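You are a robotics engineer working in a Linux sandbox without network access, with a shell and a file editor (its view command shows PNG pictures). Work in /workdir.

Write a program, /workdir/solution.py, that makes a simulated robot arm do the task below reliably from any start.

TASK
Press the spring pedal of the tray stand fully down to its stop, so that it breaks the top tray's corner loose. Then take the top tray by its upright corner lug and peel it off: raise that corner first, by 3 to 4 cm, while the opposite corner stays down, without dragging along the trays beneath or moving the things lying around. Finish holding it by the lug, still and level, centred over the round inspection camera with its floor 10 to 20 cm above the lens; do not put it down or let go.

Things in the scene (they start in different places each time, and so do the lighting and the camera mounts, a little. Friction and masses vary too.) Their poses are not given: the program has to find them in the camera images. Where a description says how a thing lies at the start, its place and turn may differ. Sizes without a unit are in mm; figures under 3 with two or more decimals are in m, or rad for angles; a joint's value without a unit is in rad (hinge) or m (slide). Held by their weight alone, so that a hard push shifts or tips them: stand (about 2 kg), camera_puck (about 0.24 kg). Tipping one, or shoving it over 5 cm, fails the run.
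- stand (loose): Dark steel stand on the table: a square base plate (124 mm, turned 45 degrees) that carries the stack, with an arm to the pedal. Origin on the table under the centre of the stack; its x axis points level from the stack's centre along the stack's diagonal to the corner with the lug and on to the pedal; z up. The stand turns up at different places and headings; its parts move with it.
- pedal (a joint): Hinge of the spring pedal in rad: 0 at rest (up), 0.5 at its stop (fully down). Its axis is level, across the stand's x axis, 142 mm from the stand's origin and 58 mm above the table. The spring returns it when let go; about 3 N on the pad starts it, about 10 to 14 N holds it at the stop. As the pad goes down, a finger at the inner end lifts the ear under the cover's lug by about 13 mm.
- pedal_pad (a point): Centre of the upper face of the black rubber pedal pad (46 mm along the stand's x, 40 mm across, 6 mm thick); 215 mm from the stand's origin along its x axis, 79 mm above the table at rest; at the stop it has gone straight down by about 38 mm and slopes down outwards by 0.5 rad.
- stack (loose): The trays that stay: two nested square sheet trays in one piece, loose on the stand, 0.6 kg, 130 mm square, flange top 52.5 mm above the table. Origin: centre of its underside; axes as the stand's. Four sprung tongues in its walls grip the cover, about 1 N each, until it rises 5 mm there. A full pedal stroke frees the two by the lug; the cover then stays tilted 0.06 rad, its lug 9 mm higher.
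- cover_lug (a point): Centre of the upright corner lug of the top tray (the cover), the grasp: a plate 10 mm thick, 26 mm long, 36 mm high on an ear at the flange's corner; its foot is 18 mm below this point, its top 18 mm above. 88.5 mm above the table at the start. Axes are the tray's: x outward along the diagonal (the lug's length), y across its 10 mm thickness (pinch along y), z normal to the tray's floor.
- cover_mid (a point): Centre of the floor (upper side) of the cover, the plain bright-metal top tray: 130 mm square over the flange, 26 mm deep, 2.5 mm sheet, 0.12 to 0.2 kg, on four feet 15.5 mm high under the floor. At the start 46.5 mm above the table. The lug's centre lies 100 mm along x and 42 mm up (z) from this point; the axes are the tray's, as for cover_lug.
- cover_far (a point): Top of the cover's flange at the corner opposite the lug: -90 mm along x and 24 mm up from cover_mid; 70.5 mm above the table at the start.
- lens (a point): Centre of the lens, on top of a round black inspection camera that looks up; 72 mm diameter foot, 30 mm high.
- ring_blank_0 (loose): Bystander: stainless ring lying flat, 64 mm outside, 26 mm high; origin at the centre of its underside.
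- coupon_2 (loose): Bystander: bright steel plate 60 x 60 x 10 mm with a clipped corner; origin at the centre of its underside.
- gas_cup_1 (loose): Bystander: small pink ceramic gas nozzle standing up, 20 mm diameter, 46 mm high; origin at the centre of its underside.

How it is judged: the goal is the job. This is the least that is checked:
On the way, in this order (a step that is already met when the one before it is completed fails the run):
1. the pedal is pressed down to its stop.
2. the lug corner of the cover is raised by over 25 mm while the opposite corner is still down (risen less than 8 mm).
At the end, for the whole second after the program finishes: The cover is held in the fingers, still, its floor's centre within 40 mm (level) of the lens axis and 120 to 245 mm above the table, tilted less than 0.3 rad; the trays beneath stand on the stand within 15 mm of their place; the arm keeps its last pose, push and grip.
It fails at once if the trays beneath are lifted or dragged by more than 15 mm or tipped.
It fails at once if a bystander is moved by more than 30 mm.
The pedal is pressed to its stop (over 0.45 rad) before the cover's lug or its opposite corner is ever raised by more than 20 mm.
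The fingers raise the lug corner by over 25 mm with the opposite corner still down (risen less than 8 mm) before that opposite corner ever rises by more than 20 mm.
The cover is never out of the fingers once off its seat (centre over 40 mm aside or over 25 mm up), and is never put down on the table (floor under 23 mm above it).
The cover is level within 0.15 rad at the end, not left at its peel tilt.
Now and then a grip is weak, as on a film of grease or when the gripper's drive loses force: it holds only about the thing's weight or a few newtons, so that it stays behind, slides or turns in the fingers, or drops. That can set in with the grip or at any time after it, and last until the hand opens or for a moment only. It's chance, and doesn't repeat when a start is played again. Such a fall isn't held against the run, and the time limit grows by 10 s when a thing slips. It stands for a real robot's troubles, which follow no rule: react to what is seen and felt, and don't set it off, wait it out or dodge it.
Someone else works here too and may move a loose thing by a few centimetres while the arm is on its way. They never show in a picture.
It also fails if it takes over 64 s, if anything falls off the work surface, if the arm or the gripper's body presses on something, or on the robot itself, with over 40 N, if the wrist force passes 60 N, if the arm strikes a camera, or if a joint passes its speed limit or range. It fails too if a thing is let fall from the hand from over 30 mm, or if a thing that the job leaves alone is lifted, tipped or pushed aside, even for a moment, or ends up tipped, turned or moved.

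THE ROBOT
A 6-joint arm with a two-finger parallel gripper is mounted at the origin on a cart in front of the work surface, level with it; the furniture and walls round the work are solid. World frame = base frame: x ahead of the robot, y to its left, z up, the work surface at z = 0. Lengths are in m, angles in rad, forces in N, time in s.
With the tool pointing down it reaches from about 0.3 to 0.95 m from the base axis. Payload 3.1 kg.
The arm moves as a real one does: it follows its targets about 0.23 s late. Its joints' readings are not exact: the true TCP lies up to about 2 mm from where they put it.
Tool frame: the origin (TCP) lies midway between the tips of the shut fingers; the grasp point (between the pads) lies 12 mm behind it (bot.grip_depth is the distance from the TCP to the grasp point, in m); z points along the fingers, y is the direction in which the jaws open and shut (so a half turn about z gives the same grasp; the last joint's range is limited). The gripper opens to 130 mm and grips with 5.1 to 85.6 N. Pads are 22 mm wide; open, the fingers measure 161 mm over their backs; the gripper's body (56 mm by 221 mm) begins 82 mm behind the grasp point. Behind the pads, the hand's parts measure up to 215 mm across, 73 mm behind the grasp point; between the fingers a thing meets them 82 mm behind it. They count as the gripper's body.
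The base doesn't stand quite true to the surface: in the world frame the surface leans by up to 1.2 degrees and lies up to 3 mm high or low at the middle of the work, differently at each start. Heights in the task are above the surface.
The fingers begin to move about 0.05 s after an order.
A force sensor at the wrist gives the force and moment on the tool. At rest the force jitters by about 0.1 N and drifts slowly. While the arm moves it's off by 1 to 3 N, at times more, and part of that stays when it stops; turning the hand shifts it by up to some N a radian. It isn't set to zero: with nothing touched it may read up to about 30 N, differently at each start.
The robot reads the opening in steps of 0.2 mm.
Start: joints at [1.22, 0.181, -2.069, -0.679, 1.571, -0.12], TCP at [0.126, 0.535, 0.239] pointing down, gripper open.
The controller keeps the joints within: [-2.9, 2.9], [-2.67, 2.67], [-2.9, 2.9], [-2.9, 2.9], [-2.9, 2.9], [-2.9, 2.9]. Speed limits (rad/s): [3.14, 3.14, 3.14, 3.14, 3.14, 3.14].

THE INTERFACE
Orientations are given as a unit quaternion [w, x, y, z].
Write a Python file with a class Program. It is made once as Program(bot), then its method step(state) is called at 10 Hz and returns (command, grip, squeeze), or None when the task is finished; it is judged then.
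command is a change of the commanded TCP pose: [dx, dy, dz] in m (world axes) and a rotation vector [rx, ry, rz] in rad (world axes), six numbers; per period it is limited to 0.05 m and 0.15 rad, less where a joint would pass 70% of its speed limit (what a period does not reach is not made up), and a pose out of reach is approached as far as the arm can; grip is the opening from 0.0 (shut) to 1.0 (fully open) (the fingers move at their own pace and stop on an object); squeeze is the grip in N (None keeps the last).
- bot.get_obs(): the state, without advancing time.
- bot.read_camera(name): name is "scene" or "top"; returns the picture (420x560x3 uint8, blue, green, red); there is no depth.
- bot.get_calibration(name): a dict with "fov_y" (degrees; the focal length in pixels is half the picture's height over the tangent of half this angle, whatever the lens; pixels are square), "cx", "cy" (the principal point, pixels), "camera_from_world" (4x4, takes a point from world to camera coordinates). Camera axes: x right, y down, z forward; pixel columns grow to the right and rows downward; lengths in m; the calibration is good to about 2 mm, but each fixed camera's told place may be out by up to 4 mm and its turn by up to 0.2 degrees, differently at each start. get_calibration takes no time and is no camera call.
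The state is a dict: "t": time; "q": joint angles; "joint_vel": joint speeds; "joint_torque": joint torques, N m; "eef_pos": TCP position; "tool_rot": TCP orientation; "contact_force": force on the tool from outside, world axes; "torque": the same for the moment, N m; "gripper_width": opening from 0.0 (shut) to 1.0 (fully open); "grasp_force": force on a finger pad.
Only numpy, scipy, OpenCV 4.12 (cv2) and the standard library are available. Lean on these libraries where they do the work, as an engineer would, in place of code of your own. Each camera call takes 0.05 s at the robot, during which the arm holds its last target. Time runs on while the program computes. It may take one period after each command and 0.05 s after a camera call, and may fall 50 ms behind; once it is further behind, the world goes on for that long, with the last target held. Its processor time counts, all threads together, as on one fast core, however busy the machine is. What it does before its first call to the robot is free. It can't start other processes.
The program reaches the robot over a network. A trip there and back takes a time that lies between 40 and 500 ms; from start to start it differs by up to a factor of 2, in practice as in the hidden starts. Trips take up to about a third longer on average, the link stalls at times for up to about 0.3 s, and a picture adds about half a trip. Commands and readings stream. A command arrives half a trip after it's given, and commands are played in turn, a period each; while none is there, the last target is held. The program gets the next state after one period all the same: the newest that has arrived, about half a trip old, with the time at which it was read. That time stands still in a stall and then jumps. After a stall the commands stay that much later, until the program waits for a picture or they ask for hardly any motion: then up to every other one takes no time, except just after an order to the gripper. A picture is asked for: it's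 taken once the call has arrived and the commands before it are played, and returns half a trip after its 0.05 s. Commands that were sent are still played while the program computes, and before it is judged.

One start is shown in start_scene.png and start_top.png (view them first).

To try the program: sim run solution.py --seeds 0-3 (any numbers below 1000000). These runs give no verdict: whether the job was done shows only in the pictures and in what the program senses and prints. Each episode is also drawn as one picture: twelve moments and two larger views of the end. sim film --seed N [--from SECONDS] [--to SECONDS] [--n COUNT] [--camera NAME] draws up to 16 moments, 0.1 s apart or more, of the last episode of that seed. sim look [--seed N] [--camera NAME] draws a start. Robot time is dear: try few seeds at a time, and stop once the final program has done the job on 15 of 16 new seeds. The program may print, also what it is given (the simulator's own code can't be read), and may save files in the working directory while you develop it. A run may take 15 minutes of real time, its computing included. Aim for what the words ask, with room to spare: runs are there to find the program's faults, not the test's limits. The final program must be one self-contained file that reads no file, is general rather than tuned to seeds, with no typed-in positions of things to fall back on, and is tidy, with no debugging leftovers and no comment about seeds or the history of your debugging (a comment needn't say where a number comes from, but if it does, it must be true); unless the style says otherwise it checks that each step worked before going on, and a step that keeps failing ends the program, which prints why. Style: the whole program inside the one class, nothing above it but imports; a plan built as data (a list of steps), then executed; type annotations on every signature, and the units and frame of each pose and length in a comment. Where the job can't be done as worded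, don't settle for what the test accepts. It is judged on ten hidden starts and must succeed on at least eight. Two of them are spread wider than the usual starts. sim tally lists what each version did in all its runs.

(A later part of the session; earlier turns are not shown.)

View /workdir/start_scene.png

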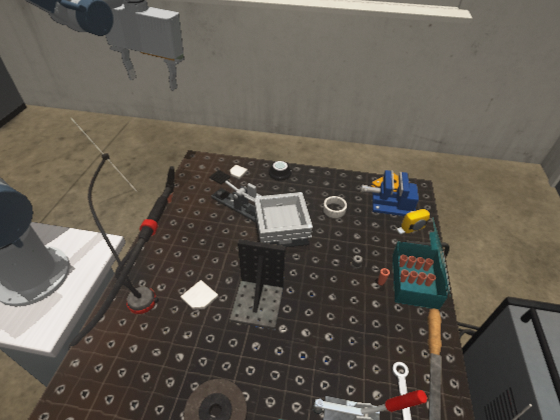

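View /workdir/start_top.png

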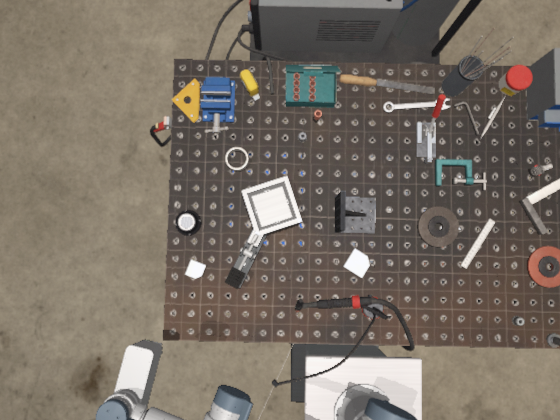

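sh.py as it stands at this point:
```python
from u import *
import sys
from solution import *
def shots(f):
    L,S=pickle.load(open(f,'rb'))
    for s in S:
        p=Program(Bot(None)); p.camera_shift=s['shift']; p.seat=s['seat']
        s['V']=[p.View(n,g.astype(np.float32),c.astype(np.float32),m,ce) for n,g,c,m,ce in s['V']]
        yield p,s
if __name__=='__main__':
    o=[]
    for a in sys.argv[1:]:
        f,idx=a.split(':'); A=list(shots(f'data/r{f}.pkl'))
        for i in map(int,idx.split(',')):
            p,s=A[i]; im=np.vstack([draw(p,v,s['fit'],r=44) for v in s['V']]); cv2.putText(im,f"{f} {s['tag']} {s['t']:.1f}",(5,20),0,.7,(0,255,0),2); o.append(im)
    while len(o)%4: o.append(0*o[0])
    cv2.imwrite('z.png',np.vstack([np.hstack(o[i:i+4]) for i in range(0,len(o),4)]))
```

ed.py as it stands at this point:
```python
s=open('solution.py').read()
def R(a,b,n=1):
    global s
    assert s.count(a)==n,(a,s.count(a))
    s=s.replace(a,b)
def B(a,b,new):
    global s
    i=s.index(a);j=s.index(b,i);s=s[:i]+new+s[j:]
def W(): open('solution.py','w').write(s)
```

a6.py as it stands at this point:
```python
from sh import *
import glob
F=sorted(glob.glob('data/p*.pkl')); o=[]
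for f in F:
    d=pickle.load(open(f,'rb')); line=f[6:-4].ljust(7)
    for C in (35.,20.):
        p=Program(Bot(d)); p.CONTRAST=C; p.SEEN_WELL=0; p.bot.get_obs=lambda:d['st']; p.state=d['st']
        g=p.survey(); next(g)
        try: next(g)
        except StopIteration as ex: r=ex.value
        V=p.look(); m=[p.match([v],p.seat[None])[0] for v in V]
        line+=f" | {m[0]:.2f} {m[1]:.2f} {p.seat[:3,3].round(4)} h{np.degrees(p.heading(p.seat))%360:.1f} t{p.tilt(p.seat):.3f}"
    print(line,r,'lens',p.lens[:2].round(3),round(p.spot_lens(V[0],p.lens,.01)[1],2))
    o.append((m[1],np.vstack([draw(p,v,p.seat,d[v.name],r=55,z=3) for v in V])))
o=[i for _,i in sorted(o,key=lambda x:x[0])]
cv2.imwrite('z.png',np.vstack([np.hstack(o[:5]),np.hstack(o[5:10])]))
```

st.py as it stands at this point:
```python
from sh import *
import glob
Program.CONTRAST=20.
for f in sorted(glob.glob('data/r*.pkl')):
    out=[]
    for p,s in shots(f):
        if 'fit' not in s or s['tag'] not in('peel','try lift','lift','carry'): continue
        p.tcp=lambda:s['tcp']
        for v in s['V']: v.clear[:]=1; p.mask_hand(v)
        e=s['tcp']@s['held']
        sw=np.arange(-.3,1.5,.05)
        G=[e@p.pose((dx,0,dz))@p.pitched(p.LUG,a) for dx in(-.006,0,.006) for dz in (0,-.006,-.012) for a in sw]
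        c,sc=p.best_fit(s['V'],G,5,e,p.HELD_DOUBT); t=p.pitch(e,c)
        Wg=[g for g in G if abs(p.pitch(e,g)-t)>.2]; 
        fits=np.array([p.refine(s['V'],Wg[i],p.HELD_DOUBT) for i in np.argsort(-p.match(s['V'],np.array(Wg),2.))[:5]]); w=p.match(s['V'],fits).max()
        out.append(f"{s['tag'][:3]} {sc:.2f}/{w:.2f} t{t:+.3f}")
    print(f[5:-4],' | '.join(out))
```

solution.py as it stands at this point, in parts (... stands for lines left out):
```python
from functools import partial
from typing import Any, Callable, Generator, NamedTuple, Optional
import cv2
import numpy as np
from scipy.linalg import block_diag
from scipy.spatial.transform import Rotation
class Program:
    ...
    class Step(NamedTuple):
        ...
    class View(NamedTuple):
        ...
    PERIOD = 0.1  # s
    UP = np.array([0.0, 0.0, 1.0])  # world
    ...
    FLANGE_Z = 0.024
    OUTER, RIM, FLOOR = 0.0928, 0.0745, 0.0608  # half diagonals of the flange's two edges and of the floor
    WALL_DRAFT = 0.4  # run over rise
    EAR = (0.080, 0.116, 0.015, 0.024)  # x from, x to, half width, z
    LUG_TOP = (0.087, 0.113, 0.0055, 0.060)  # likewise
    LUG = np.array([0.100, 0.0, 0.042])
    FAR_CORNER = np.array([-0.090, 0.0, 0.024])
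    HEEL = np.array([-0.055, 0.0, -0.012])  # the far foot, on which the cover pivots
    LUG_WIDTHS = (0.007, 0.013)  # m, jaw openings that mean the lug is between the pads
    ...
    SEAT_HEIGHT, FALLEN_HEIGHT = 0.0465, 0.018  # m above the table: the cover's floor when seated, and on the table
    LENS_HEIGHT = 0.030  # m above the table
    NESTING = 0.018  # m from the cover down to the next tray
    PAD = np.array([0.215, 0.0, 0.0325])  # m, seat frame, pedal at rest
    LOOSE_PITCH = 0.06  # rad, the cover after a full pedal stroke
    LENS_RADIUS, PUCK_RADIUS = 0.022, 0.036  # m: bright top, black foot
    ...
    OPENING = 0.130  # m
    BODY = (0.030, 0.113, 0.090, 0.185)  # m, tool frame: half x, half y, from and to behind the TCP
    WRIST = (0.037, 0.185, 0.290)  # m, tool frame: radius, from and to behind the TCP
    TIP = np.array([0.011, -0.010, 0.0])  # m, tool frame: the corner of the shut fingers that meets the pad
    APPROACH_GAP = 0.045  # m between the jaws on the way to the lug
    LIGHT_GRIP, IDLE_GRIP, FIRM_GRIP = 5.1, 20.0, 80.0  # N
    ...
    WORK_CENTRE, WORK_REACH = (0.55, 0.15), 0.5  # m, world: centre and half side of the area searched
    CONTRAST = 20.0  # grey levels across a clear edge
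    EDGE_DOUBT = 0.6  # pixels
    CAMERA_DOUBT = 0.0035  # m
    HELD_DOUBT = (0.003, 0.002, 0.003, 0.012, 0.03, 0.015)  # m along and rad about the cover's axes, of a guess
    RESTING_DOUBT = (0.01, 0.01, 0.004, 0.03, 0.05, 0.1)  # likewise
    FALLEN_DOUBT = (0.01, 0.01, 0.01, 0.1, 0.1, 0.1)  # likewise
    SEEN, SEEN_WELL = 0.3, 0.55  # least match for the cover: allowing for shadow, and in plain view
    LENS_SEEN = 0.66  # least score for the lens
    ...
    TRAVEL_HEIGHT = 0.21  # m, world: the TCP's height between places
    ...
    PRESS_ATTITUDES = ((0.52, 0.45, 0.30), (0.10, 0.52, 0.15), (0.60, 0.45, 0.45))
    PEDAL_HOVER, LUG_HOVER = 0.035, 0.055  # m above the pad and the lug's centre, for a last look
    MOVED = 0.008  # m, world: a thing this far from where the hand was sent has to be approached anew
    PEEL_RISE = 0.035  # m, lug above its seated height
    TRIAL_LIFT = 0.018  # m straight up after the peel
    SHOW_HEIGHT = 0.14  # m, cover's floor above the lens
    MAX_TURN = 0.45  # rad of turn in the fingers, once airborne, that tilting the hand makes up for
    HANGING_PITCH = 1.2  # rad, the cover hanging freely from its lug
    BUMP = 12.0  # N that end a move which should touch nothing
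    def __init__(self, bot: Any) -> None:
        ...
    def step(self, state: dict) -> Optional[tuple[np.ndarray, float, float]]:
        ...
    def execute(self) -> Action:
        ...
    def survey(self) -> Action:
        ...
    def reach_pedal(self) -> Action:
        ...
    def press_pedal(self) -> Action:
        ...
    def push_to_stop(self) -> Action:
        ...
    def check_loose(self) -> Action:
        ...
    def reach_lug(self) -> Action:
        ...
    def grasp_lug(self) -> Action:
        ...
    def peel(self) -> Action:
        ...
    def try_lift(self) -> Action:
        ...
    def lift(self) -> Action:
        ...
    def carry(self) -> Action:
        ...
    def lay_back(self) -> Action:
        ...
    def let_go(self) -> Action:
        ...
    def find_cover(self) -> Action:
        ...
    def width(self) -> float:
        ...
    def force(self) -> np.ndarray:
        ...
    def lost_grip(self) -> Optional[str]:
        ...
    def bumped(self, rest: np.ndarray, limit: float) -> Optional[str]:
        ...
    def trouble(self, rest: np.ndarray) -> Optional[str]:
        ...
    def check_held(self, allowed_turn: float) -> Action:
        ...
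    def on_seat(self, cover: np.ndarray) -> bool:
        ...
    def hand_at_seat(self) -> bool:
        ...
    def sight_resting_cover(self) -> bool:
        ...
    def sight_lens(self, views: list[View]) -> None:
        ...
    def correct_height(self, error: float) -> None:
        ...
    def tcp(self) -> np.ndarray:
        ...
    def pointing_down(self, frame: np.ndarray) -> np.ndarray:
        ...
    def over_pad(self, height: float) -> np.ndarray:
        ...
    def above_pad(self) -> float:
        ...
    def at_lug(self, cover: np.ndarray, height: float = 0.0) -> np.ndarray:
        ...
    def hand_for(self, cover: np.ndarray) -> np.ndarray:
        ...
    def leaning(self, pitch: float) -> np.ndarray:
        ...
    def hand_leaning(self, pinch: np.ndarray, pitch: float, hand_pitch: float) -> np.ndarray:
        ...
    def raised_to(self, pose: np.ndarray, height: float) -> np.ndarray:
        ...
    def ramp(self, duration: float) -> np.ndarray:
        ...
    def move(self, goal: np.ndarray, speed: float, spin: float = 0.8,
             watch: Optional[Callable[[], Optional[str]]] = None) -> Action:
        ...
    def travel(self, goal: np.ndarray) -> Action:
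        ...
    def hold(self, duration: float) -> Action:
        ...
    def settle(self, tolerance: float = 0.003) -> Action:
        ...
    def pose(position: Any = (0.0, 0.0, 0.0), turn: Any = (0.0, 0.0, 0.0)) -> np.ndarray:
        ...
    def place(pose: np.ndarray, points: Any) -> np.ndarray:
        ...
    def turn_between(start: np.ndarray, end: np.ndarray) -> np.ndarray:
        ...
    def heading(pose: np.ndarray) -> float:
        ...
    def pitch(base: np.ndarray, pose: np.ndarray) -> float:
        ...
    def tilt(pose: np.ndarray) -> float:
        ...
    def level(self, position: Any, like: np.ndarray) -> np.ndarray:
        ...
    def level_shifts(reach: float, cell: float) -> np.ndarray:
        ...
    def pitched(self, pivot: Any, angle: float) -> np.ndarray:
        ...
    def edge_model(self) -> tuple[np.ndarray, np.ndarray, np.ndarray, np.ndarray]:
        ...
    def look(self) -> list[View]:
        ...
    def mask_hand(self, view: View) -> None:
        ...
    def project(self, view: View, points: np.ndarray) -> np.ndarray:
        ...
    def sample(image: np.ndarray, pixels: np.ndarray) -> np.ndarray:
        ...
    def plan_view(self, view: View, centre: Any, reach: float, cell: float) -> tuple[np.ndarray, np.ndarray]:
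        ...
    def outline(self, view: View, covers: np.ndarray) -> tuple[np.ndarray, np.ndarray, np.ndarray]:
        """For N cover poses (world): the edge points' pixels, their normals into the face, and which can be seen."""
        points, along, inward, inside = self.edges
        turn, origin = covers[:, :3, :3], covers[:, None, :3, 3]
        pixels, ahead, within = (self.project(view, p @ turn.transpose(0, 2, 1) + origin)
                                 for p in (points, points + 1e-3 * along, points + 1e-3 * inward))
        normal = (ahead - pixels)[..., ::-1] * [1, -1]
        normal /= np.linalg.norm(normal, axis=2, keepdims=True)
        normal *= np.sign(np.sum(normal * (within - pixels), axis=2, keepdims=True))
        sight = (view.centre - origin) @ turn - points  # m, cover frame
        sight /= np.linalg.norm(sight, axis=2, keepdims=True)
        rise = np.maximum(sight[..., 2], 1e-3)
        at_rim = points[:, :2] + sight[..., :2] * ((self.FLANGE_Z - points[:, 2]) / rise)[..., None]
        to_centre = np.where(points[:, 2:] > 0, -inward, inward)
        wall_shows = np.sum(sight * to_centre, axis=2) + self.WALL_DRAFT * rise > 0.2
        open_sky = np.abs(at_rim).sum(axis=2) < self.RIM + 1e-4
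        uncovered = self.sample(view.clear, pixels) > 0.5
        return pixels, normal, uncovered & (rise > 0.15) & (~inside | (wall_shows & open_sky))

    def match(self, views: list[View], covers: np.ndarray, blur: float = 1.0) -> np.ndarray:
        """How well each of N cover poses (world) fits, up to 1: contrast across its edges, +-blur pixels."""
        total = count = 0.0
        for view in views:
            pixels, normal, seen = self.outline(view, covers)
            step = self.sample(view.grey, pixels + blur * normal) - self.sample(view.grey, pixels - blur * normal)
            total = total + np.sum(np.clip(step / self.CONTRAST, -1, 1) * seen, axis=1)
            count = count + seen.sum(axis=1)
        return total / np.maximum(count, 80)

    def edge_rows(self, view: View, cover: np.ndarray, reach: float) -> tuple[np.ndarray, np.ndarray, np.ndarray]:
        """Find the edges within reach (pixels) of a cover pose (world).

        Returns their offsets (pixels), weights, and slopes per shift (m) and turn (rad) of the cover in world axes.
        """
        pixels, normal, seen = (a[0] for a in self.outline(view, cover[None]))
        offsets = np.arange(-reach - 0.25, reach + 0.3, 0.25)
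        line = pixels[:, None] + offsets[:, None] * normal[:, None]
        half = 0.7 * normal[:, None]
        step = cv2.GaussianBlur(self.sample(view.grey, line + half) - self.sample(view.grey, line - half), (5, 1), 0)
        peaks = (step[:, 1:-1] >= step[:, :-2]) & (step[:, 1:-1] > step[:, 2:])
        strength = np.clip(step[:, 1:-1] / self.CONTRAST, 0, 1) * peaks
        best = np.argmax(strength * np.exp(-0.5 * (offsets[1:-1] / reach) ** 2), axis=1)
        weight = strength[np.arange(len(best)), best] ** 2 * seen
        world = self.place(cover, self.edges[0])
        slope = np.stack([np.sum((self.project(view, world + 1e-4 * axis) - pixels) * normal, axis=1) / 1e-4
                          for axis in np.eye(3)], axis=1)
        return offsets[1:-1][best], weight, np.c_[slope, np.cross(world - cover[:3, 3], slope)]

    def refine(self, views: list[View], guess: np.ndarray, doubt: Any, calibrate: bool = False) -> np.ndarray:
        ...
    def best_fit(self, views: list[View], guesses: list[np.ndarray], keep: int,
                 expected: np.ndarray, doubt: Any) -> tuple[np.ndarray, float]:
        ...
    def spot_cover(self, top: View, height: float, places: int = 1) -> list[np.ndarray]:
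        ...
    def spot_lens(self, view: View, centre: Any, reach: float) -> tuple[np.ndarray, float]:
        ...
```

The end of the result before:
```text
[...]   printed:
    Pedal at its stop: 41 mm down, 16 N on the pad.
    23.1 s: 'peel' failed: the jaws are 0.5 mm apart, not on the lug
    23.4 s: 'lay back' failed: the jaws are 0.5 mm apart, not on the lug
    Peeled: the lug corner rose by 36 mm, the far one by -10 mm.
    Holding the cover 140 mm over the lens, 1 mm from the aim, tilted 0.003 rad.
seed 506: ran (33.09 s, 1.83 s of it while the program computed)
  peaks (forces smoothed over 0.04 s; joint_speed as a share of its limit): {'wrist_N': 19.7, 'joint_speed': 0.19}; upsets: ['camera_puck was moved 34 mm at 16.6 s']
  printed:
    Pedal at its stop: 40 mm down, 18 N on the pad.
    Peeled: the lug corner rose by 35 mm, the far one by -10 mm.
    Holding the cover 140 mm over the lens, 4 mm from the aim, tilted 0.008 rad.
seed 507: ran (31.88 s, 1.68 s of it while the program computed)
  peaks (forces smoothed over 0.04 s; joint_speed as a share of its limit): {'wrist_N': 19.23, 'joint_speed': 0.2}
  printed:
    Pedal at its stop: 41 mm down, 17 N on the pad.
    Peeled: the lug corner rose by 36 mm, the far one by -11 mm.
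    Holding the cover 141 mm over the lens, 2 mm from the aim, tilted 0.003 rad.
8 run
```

```bash
cd /workdir; sim run solution.py --seeds 508-515 | grep -v drawn; sim film --seed 502 --from 20 --to 32 --n 12; sim film --seed 505 --from 19 --to 28 --n 12
```

```text
seed 508: ran (31.92 s, 1.84 s of it while the program computed)
  peaks (forces smoothed over 0.04 s; joint_speed as a share of its limit): {'wrist_N': 18.14, 'joint_speed': 0.22}; upsets: ['camera_puck was moved 34 mm at 4.9 s']
  printed:
    Pedal at its stop: 41 mm down, 17 N on the pad.
    Peeled: the lug corner rose by 35 mm, the far one by -10 mm.
    Holding the cover 141 mm over the lens, 4 mm from the aim, tilted 0.005 rad.
seed 509: ran (32.48 s, 1.89 s of it while the program computed)
  peaks (forces smoothed over 0.04 s; joint_speed as a share of its limit): {'wrist_N': 20.73, 'joint_speed': 0.22}
  printed:
    Pedal at its stop: 41 mm down, 19 N on the pad.
    Peeled: the lug corner rose by 35 mm, the far one by -10 mm.
    Holding the cover 141 mm over the lens, 8 mm from the aim, tilted 0.010 rad.
seed 510: ran (47.37 s, 2.73 s of it while the program computed)
  peaks (forces smoothed over 0.04 s; joint_speed as a share of its limit): {'wrist_N': 19.0, 'joint_speed': 0.21}
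  printed:
    Pedal at its stop: 45 mm down, 17 N on the pad.
    26.2 s: 'peel' failed: the cover has turned by 0.07 rad in the fingers
    Peeled: the lug corner rose by 37 mm, the far one by -14 mm.
    Holding the cover 140 mm over the lens, 8 mm from the aim, tilted 0.014 rad.
seed 511: ran (33.35 s, 1.42 s of it while the program computed)
  peaks (forces smoothed over 0.04 s; joint_speed as a share of its limit): {'wrist_N': 20.58, 'joint_speed': 0.26}
  printed:
    Pedal at its stop: 41 mm down, 18 N on the pad.
    Peeled: the lug corner rose by 36 mm, the far one by -10 mm.
    Holding the cover 140 mm over the lens, 9 mm from the aim, tilted 0.010 rad.
seed 512: ran (31.47 s, 1.41 s of it while the program computed)
  peaks (forces smoothed over 0.04 s; joint_speed as a share of its limit): {'wrist_N': 19.5, 'joint_speed': 0.23}
  printed:
    Pedal at its stop: 40 mm down, 18 N on the pad.
    Peeled: the lug corner rose by 35 mm, the far one by -9 mm.
    Holding the cover 140 mm over the lens, 2 mm from the aim, tilted 0.009 rad.
seed 513: ran (32.01 s, 1.6 s of it while the program computed)
  peaks (forces smoothed over 0.04 s; joint_speed as a share of its limit): {'wrist_N': 21.31, 'joint_speed': 0.2}; upsets: ['camera_puck was moved 31 mm at 16.2 s']
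  printed:
    Pedal at its stop: 40 mm down, 19 N on the pad.
    Peeled: the lug corner rose by 35 mm, the far one by -8 mm.
    Holding the cover 140 mm over the lens, 2 mm from the aim, tilted 0.006 rad.
seed 514: ran (31.57 s, 1.83 s of it while the program computed)
  peaks (forces smoothed over 0.04 s; joint_speed as a share of its limit): {'wrist_N': 21.05, 'joint_speed': 0.24}
  printed:
    Pedal at its stop: 38 mm down, 19 N on the pad.
    Peeled: the lug corner rose by 35 mm, the far one by -8 mm.
    Holding the cover 141 mm over the lens, 2 mm from the aim, tilted 0.008 rad.
seed 515: ran (30.27 s, 1.57 s of it while the program computed)
  peaks (forces smoothed over 0.04 s; joint_speed as a share of its limit): {'wrist_N': 21.23, 'joint_speed': 0.23}
  printed:
    Pedal at its stop: 38 mm down, 20 N on the pad.
    Peeled: the lug corner rose by 34 mm, the far one by -9 mm.
    Holding the cover 140 mm over the lens, 6 mm from the aim, tilted 0.003 rad.
8 run
picture: /workdir/pics/part_4_502.png
picture: /workdir/pics/part_5_505.png
```

```bash
cd /workdir; python - <<'E'
import cv2,glob,numpy as np
o=[]
for s in range(500,516):
    im=cv2.imread(sorted(glob.glob(f'pics/film_*_{s}.png'))[0]); a=im[675:]
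    t=np.hstack([a[130:330,110:370],a[70:270,790:1000]]); cv2.putText(t,str(s),(3,16),0,.6,(0,255,0),2); o.append(t)
cv2.imwrite('z2.png',np.vstack([np.hstack(o[i:i+4]) for i in range(0,16,4)]))
E
python mkdev.py; sim run dev.py --seeds 502; sim run dev.py --seeds 510
```

View /workdir/z2.png

View /workdir/pics/part_5_505.png

```text
seed 502: ran (30.64 s, 1.52 s of it while the program computed)
  peaks (forces smoothed over 0.04 s; joint_speed as a share of its limit): {'wrist_N': 22.17, 'joint_speed': 0.22}; upsets: ['camera_puck was moved 20 mm at 5.5 s']
  printed:
    /workdir/data/r2017.pkl
    Pedal at its stop: 37 mm down, 19 N on the pad.
    Peeled: the lug corner rose by 36 mm, the far one by -9 mm.
    Holding the cover 140 mm over the lens, 5 mm from the aim, tilted 0.007 rad.
    survey@0.0 Lt0.92/716 reach pedal@0.5 [m0.95 p-0.001 lug-0 far0 d0.1] Lt0.91/0 Ls0.76/4 press pedal@3.9 dz1.4 check cover loose@12.7 [m0.92 p0.058 lug9 far-2 d2.2] Lt0.86/20 Ls0.69/14 grasp lug@15.9 [m0.93 p0.062 lug10 far-2 d0.1] Lt0.91/2 Ls0.69/6 peel@20.0 [m0.90 p0.239 lug36 far-9 d1.2] Lt0.52/3 Ls0.61/8 try lift@22.8 [m0.94 p0.238 lug54 far10 d0.2] Lt0.49/3 Ls0.45/21 lift@24.5 [m0.96 p0.007 lug123 far121 d1.5] Lt0.88/3 Ls0.42/61 carry@26.9 [m0.94 p0.003 lug124 far123 d1.3] Lt0.36/62 Ls0.84/4
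seed 502 drawn, picture: /workdir/pics/film_105_502.png
1 run
seed 510: ran (62.71 s, 5.85 s of it while the program computed)
  peaks (forces smoothed over 0.04 s; joint_speed as a share of its limit): {'wrist_N': 19.72, 'joint_speed': 0.23}
  printed:
    /workdir/data/r8500.pkl
    Pedal at its stop: 42 mm down, 18 N on the pad.
    Peeled: the lug corner rose by 34 mm, the far one by -10 mm.
    27.1 s: 'try lift' failed: the cover has turned by 0.11 rad in the fingers
    38.1 s: 'grasp lug' failed: the jaws are 29.2 mm apart, not on the lug
    46.0 s: 'grasp lug' failed: the jaws are 27.9 mm apart, not on the lug
    53.5 s: 'grasp lug' failed: the jaws are 27.9 mm apart, not on the lug
    61.3 s: 'grasp lug' failed: the jaws are 27.6 mm apart, not on the lug
    Giving up: 'grasp lug' failed 4 times.
    survey@0.0 Lt0.92/650 reach pedal@0.4 [m0.66 p0.006 lug0 far-1 d0.3] Lt0.92/0 Ls0.87/9 press pedal@4.4 dz-5.0 check cover loose@15.5 [m0.57 p0.044 lug7 far-2 d3.3] Lt0.61/3 Ls0.87/7 grasp lug@18.5 [m0.57 p0.060 lug9 far-3 d0.6] Lt0.68/8 Ls0.87/0 peel@22.8 [m0.47 p0.237 lug34 far-10 d0.5] Lt0.90/7 Ls0.83/4 try lift@25.6 [m0.49 p0.343 lug59 far-4 d3.4] Lt0.90/2 Ls0.87/7 lay back@27.1 let go@30.4 [m0.47 p-0.004 lug1 far2 d2.1] Lt0.63/4 Ls0.86/9 reach lug@32.4 [m0.50 p-0.013 lug1 far3 d0.4] Lt0.63/8 Ls0.86/0 grasp lug@34.1 [m0.48 p-0.026 lug-2 far3 d1.2] Lt0.62/8 Ls0.87/0 let go@38.1 [m0.49 p0.069 lug11 far-2 d1.0] Lt0.62/8 Ls0.87/0 reach lug@40.1 [m0.52 p0.050 lug9 far-1 d0.5] Lt0.58/8 Ls0.87/0 grasp lug@41.9 [m0.52 p0.075 lug12 far-2 d0.6] Lt0.66/8 Ls0.86/0 let go@46.0 [m0.54 p0.037 lug6 far-1 d0.6] Lt0.65/6 Ls0.87/0 reach lug@48.1 [m0.54 p0.022 lug4 far0 d0.6] Lt0.65/8 Ls0.87/0 grasp lug@49.4 [m0.52 p0.074 lug11 far-3 d2.0] Lt0.64/10 Ls0.87/0 let go@53.5 [m0.52 p0.077 lug12 far-3 d1.4] Lt0.66/8 Ls0.87/0 reach lug@55.6 [m0.54 p0.057 lug9 far-1 d0.4] Lt0.58/8 Ls0.87/0 grasp lug@57.2 [m0.54 p0.081 lug12 far-3 d0.5] Lt0.67/8 Ls0.86/0
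seed 510 drawn, picture: /workdir/pics/film_106_510.png
1 run
```

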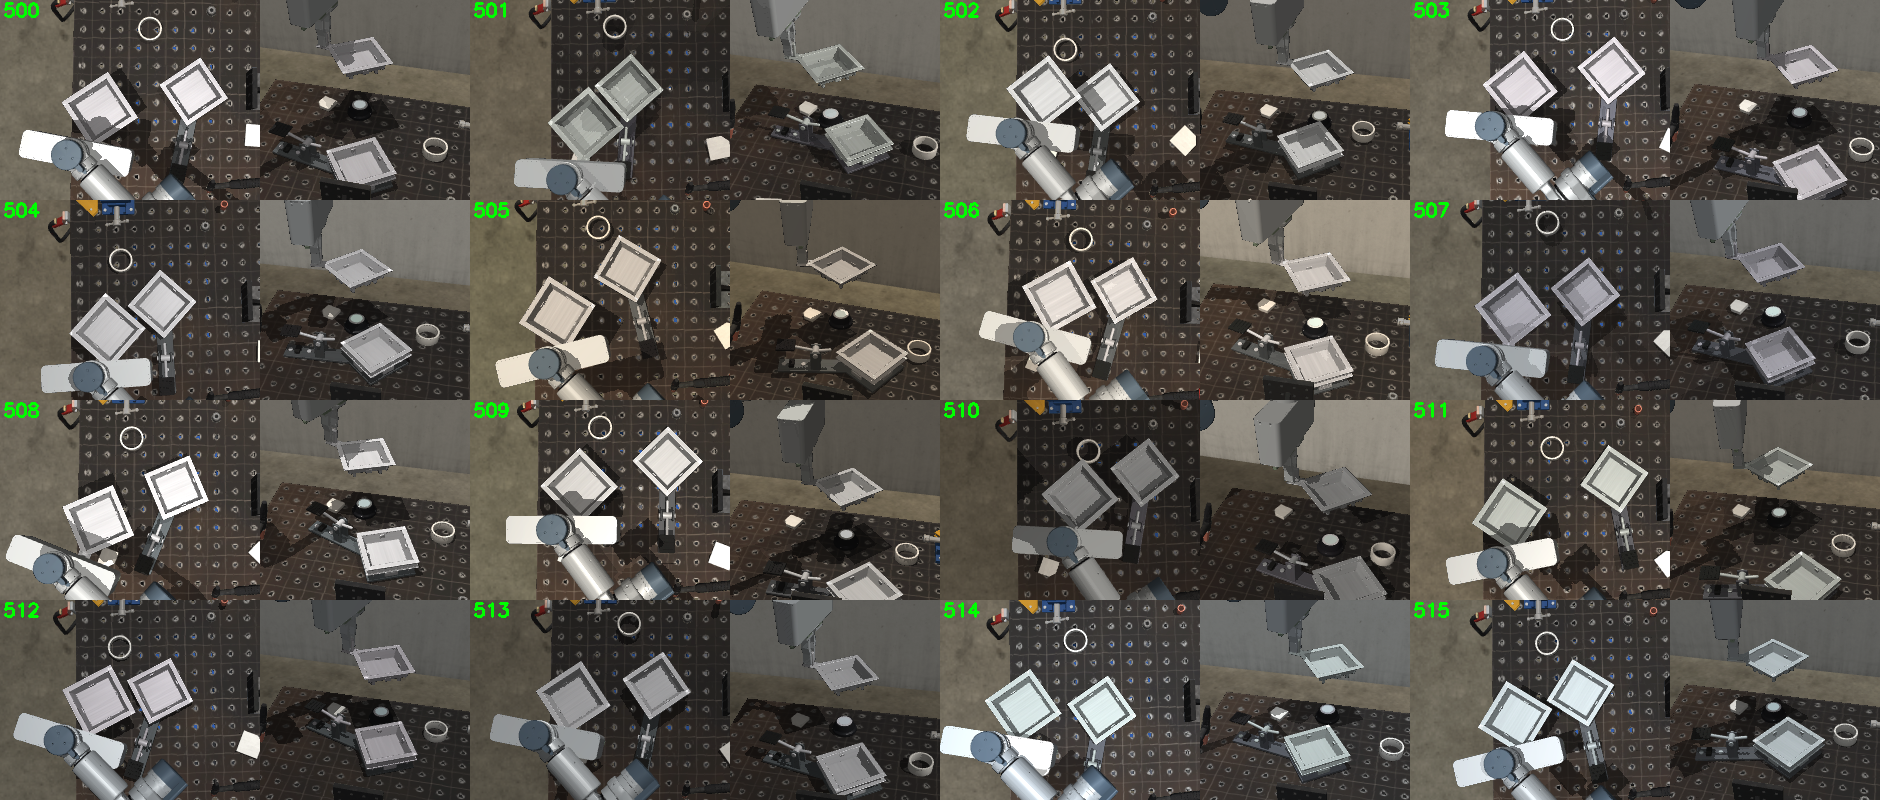

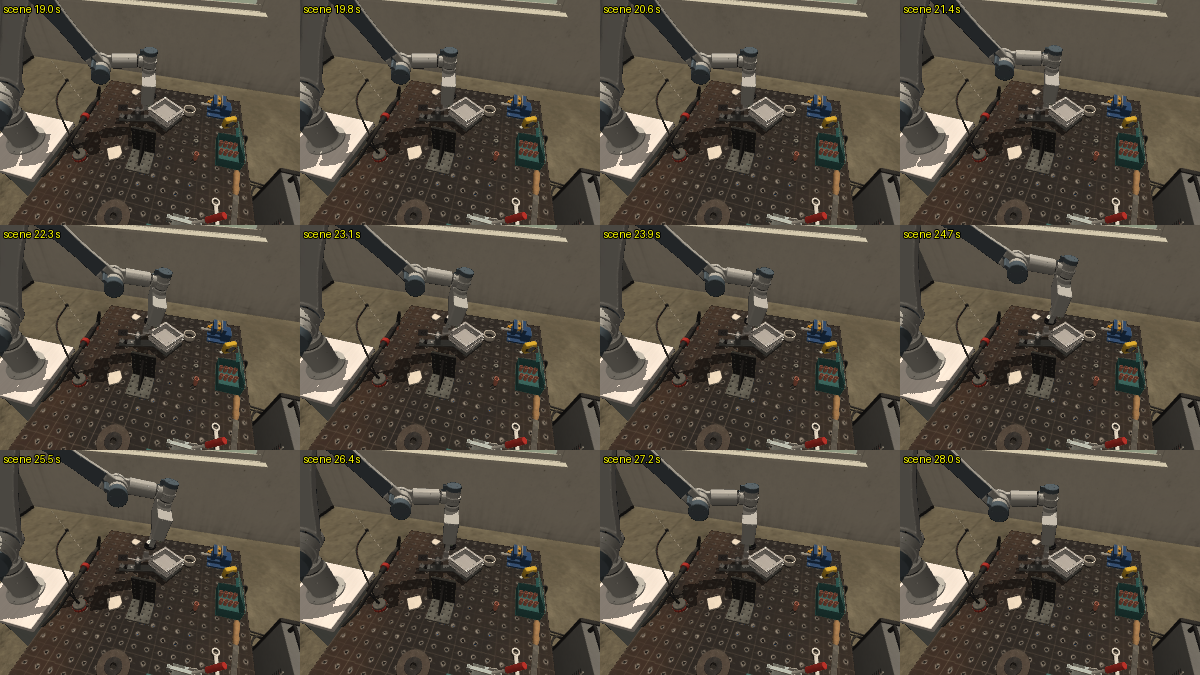

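```bash
cd /workdir; python sh.py 8500:1,2,4,5,6,8,9,11; python - <<'E'
from sh import *
A=list(shots('data/r8500.pkl')); print(A[1][1]['shift'],A[1][1]['seat'].round(3))
p,s=A[0]; v=s['V'][1]; u=p.project(v,A[1][1]['seat'][:3,3]).astype(int)
o=[]
for p,s in (A[0],A[5]):
    g=s['V'][1].grey[u[1]-50:u[1]+45,u[0]-65:u[0]+50]; m=np.median(g[40:60,50:75]); print(m,g[48:56,58:70].std())
    o.append(cv2.resize(np.clip((g-m)*8+128,0,255).astype(np.uint8),None,fx=7,fy=7,interpolation=cv2.INTER_CUBIC))
cv2.imwrite('z2.png',np.hstack(o))
E
```

View /workdir/z.png

View /workdir/z2.png

```text
{'top': array([0.00065544, 0.00413394, 0.00482116]), 'scene': array([-0.00065541, -0.00413396, -0.00622264])} [[-0.982 -0.191  0.007  0.612]
 [ 0.191 -0.982  0.008  0.207]
 [ 0.005  0.009  1.     0.045]
 [ 0.     0.     0.     1.   ]]
147.625 1.7435397
144.625 32.091045
```

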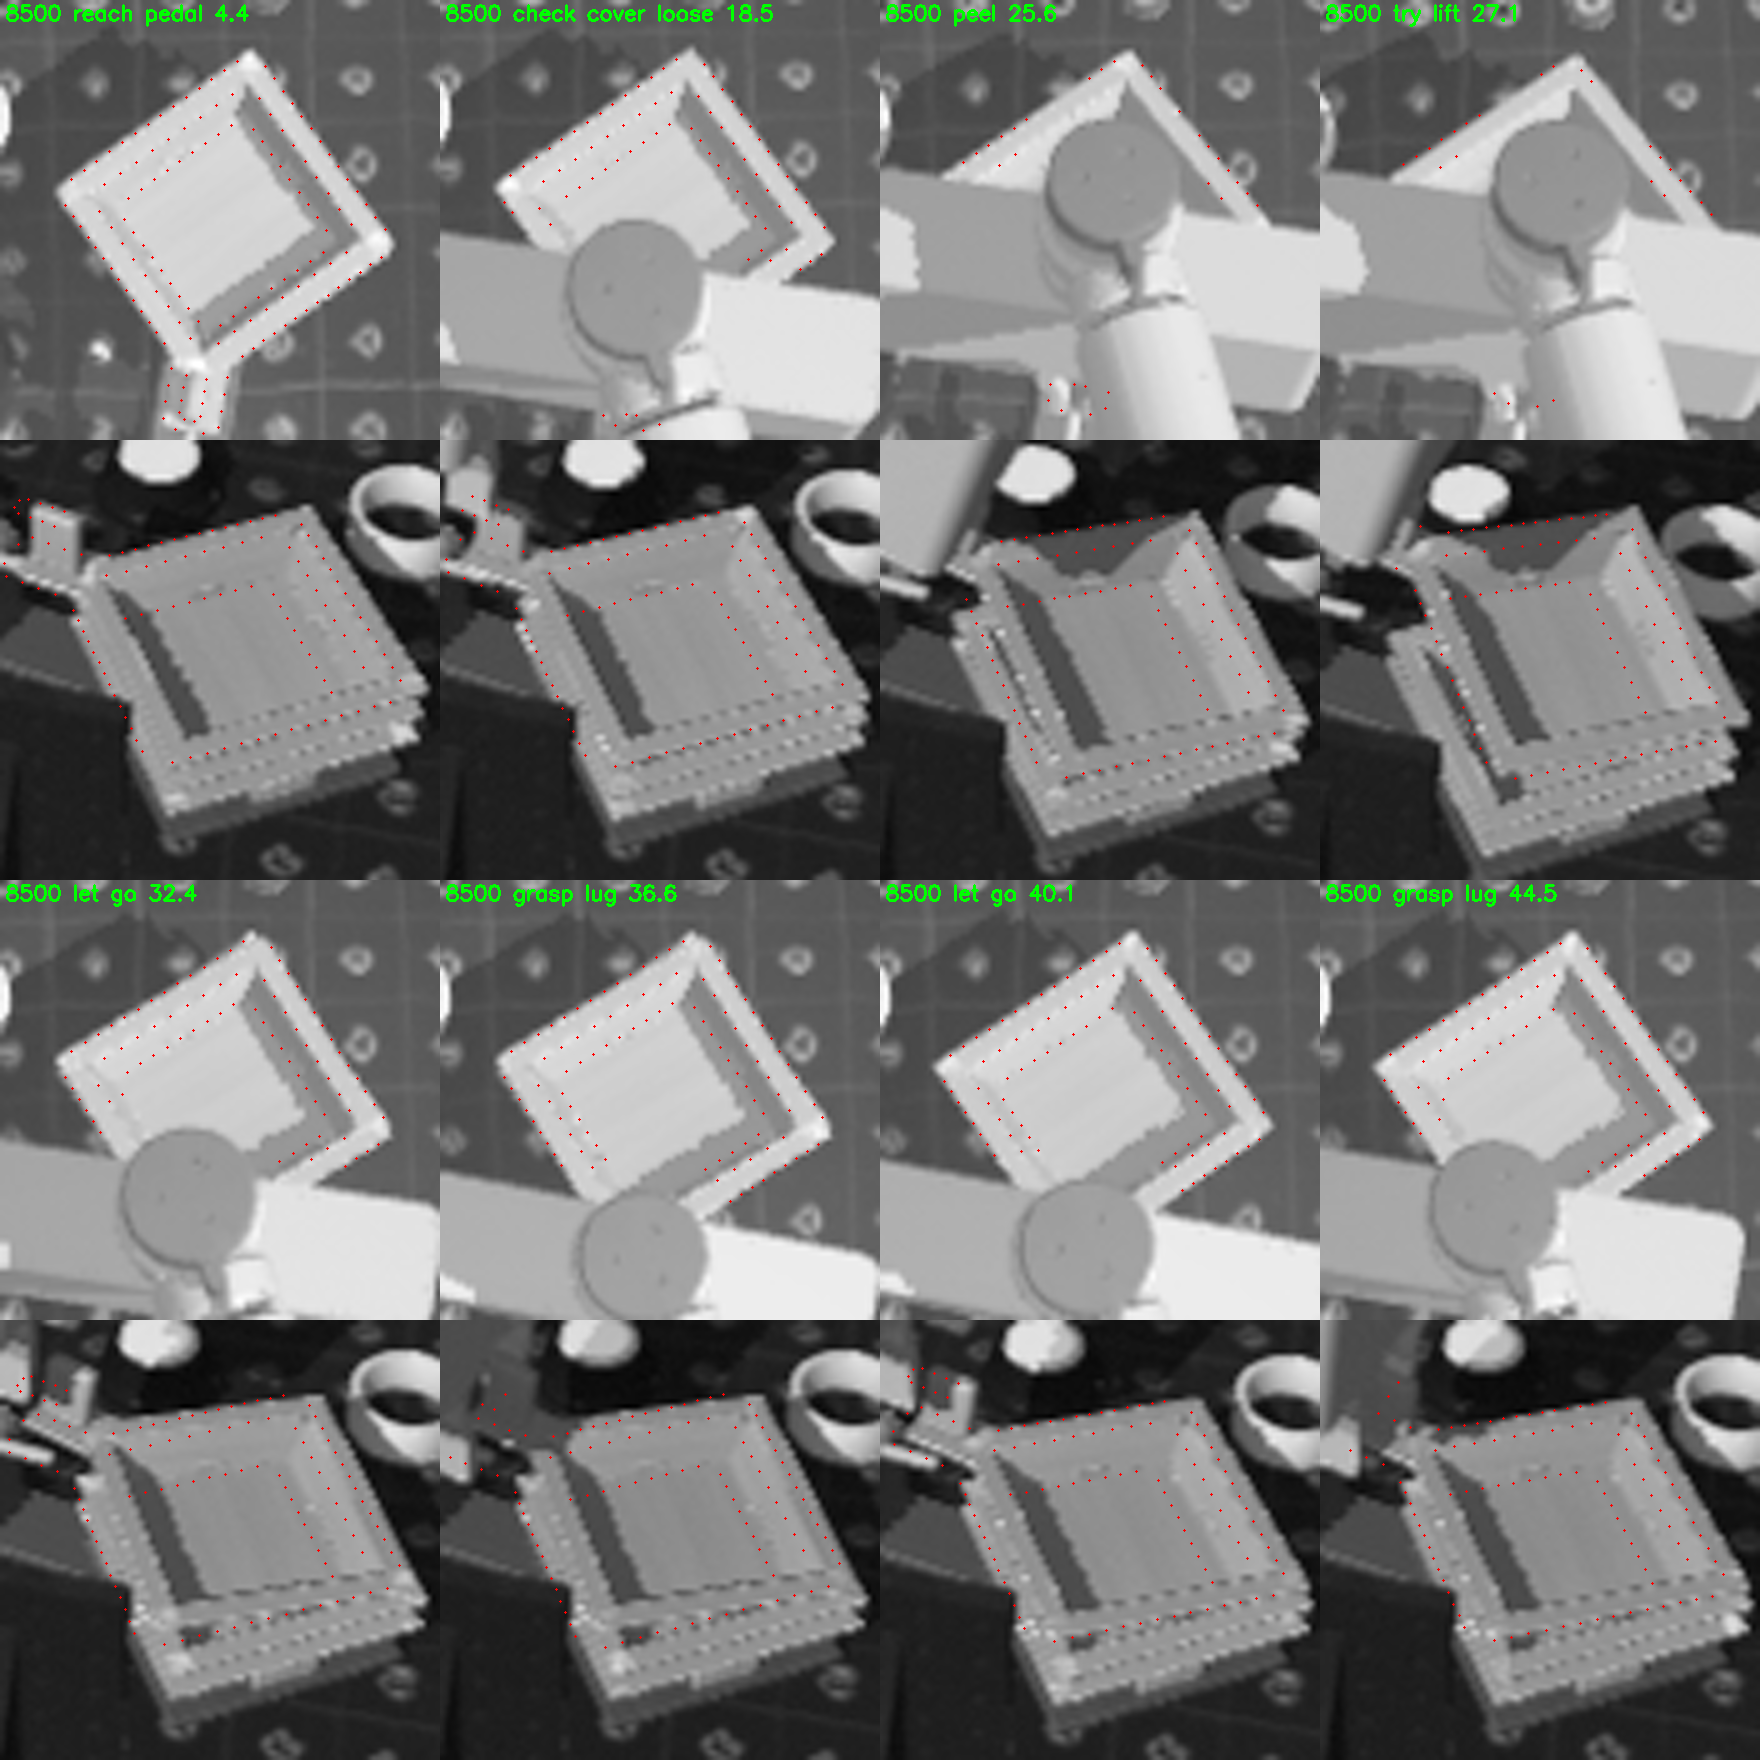

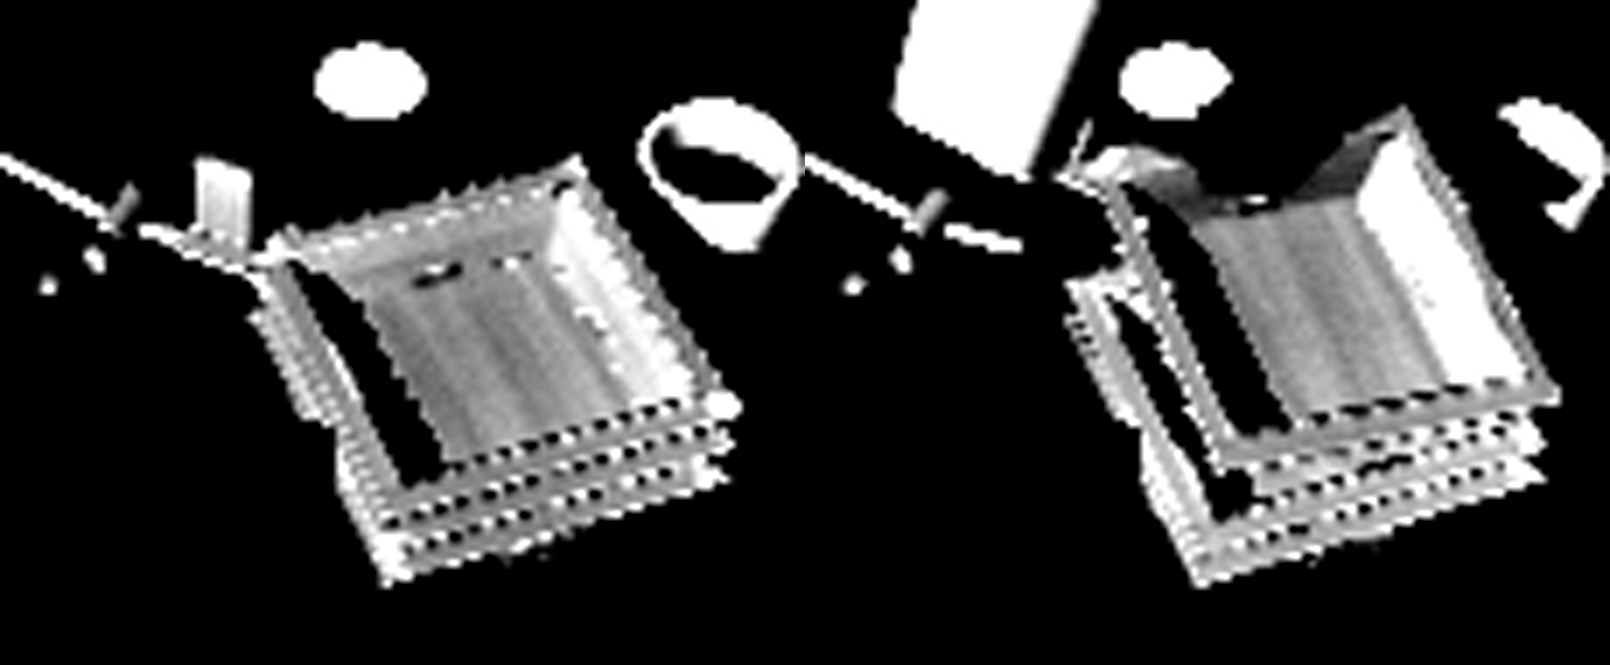

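```bash
cd /workdir; cp solution.py old_sol.py; python - <<'E'
from ed import *
R('''        """For N cover poses (world): the edge points' pixels, their normals into the face, and which can be seen."""''','''        """For N cover poses (world): the edge points' pixels, their normals into the face, and the trust in each.

        Far outlines show in any light. Near ones can be mixed up with the trays beneath, and inner ones fade.
        """''')
R('''        return pixels, normal, uncovered & (rise > 0.15) & (~inside | (wall_shows & open_sky))''','''        trust = np.where(inside, 0.5 * (wall_shows & open_sky), np.clip(1 + 3 * np.sum(sight * inward, axis=2), 0.3, 1))
        return pixels, normal, trust * (uncovered & (rise > 0.15))

    def clarity(self, step: np.ndarray) -> np.ndarray:
        """How clear an edge is (up to 1), from the steps in brightness at the edge points along the last axis.

        Inside the tray a wall that faces the light may outshine the floor, so a step either way counts there.
        """
        step = np.clip(step / self.CONTRAST, -1, 1)
        return np.where(self.edges[3], np.maximum(step, -0.7 * step), step)''')
R('pixels, normal, seen = self.outline(view, covers)','pixels, normal, trust = self.outline(view, covers)')
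R('np.sum(np.clip(step / self.CONTRAST, -1, 1) * seen, axis=1)','np.sum(self.clarity(step) * trust, axis=1)')
R('seen.sum(axis=1)','trust.sum(axis=1)')
R('np.maximum(count, 80)','np.maximum(count, 45)')
R('pixels, normal, seen = (a[0]','pixels, normal, trust = (a[0]')
R('''        peaks = (step[:, 1:-1] >= step[:, :-2]) & (step[:, 1:-1] > step[:, 2:])
        strength = np.clip(step[:, 1:-1] / self.CONTRAST, 0, 1) * peaks''','''        size = np.abs(step)
        peaks = (size[:, 1:-1] >= size[:, :-2]) & (size[:, 1:-1] > size[:, 2:])
        strength = np.maximum(self.clarity(step[:, 1:-1].T).T, 0) * peaks''')
R('** 2 * seen','** 2 * trust')
W()
E
cat > a12.py <<'E'
from sh import *
import glob, old_sol, solution
items=[]
for f in sorted(glob.glob('data/p*.pkl')):
    d=pickle.load(open(f,'rb')); p=Program(Bot(d)); p.bot.get_obs=lambda:d['st']; items.append((f,p.look()))
for f in sorted(glob.glob('data/r*.pkl')): items.append((f,next(shots(f))[1]['V']))
D=[]
for f,V in items:
    line=f[5:-4].ljust(7); row=[]
    for M in (old_sol,solution):
        p=M.Program(Bot(None)); p.look=lambda:V
        g=p.survey(); next(g)
        try: next(g)
        except StopIteration as ex: r=ex.value
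        l,sc=p.spot_lens(V[1],p.lens,.03); e=(l-p.lens)[:2]*1e3
        line+=f" | {p.match(V[:1],p.seat[None])[0]:.2f} {p.match(V[1:],p.seat[None])[0]:.2f} lens {e.round()} {r}"; row.append(p.seat)
    dd=(row[1]-row[0])[:3,3]*1e3; D.append(dd)
    if np.abs(dd).max()>1.2 or '8500' in f or f.endswith('p8.pkl'): print(line,dd.round(1))
print(len(D),np.median(D,0),np.std(D,0))
E
python a12.py; sed -i '/CONTRAST=20/d' st.py; python st.py
```

```text
p8      | 0.86 0.60 lens [-2.  2.] None | 0.84 0.67 lens [-2.  4.] None [ 0.1  1.3 -1.5]
r8500   | 0.80 0.48 lens [8. 4.] None | 0.85 0.65 lens [ 0. -2.] None [4.4 1.5 0.3]
58 [ 0.04950182 -0.09425659 -0.33576091] [0.57143446 0.42612835 0.41553047]
r000 pee 0.83/0.67 t+0.014 | try 0.82/0.71 t+0.003 | lif 0.90/0.90 t+0.008 | car 0.83/0.83 t+0.006 | car 0.77/0.79 t+0.001 | car 0.83/0.84 t+0.001 | car 0.80/0.81 t-0.002
r172 pee 0.87/0.37 t-0.002 | try 0.86/0.49 t+0.004 | lif 1.00/0.76 t-0.000 | car 0.94/0.93 t+0.004
r1975 pee 0.97/0.94 t+0.003 | try 0.89/0.52 t-0.002 | lif 0.97/0.80 t-0.003 | car 0.95/0.94 t+0.001
r2017 pee 0.91/0.89 t+0.003 | try 0.96/0.74 t-0.000 | lif 0.95/0.93 t+0.009 | car 0.92/0.92 t+0.003
r203 pee 0.85/0.82 t+0.001 | try 0.81/0.52 t+0.114 | pee 0.85/0.54 t-0.000 | try 0.85/0.51 t-0.003 | lif 0.84/0.82 t+0.010 | car 0.82/0.81 t+0.007
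r2645 pee 0.84/0.49 t+0.004 | try 0.80/0.56 t+0.001 | lif 0.88/0.59 t-0.002 | car 0.79/0.68 t+0.009
r2873 pee 0.68/0.34 t-0.001 | pee 0.64/0.40 t+0.006 | try 0.68/0.41 t+0.006 | lif 0.70/0.62 t+0.002 | car 0.69/0.38 t+0.207 | car 0.83/0.87 t+0.024
r4103 pee 0.96/0.93 t+0.002 | try 0.94/0.92 t+0.001 | lif 0.92/0.92 t+0.008 | car 0.93/0.93 t+0.006
r413 pee 0.81/0.54 t+0.001 | try 0.75/0.49 t+0.005 | lif 0.95/0.95 t+0.009 | car 0.94/0.94 t+0.009
r5297 pee 0.96/0.93 t+0.002 | try 0.95/0.76 t-0.005 | lif 0.93/0.90 t+0.018 | car 0.94/0.93 t+0.008
r5470 pee 0.88/0.83 t+0.001 | try 0.89/0.44 t+0.003 | lif 0.99/0.68 t-0.005 | car 0.97/0.97 t+0.002
r5696 pee 0.87/0.51 t-0.002 | try 0.84/0.47 t-0.001 | lif 0.99/0.70 t-0.002 | car 0.93/0.93 t+0.005
r6083 pee 0.93/0.73 t-0.003 | try 0.79/0.52 t-0.002 | lif 0.92/0.92 t+0.013 | car 0.89/0.89 t+0.004
r6300 pee 0.87/0.73 t+0.004 | try 0.96/0.80 t-0.001 | lif 0.87/0.86 t+0.003 | car 0.92/0.91 t+0.008
r6502 pee 0.95/0.93 t+0.004 | try 0.96/0.54 t-0.003 | lif 0.97/0.85 t+0.003 | car 0.96/0.76 t+0.008
r6844 pee 0.86/0.80 t+0.003 | try 0.85/0.77 t+0.005 | lif 0.83/0.81 t+0.007 | try 0.83/0.81 t+0.007 | lif 0.85/0.86 t+0.005 | car 0.87/0.88 t+0.006
r6896 pee 0.94/0.87 t+0.004 | try 0.82/0.71 t-0.002 | lif 0.48/0.43 t+0.367 | pee 0.89/0.85 t+0.006 | try 0.84/0.75 t-0.007 | lif 0.88/0.83 t+0.006 | car 0.94/0.90 t-0.001
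r6908 pee 0.92/0.89 t+0.005 | try 0.94/0.66 t-0.001 | lif 0.93/0.93 t+0.002 | car 0.94/0.94 t+0.010
r7917 pee 0.98/0.98 t+0.006 | try 0.98/0.86 t-0.000 | lif 0.85/0.76 t-0.003 | car 0.90/0.90 t+0.004
r8500 pee 0.66/0.71 t+0.004 | try 0.68/0.63 t-0.039
r8594 pee 0.89/0.86 t+0.005 | try 0.92/0.76 t-0.003 | lif 0.86/0.87 t+0.005 | car 0.41/0.26 t+0.875 | pee 0.89/0.88 t+0.005 | try 0.92/0.77 t-0.006 | lif 0.85/0.86 t+0.008 | car 0.87/0.85 t-0.009
r8832 pee 0.95/0.93 t+0.010 | try 0.92/0.76 t-0.000 | lif 0.91/0.91 t+0.007 | try 0.85/0.81 t+0.003 | lif 0.89/0.87 t+0.003 | car 0.91/0.92 t+0.003
r8889 pee 0.99/0.93 t+0.002 | try 0.99/0.88 t-0.000 | lif 0.93/0.90 t+0.007 | car 0.95/0.94 t+0.004
r9432 pee 0.94/0.90 t+0.003 | try 0.94/0.84 t+0.002 | lif 0.90/0.65 t-0.004 | car 0.91/0.86 t+0.001
r9762 pee 0.80/0.76 t+0.003 | try 0.78/0.77 t+0.004 | lif 0.81/0.78 t+0.007 | car 0.77/0.71 t+0.010 | car 0.82/0.74 t-0.003
```

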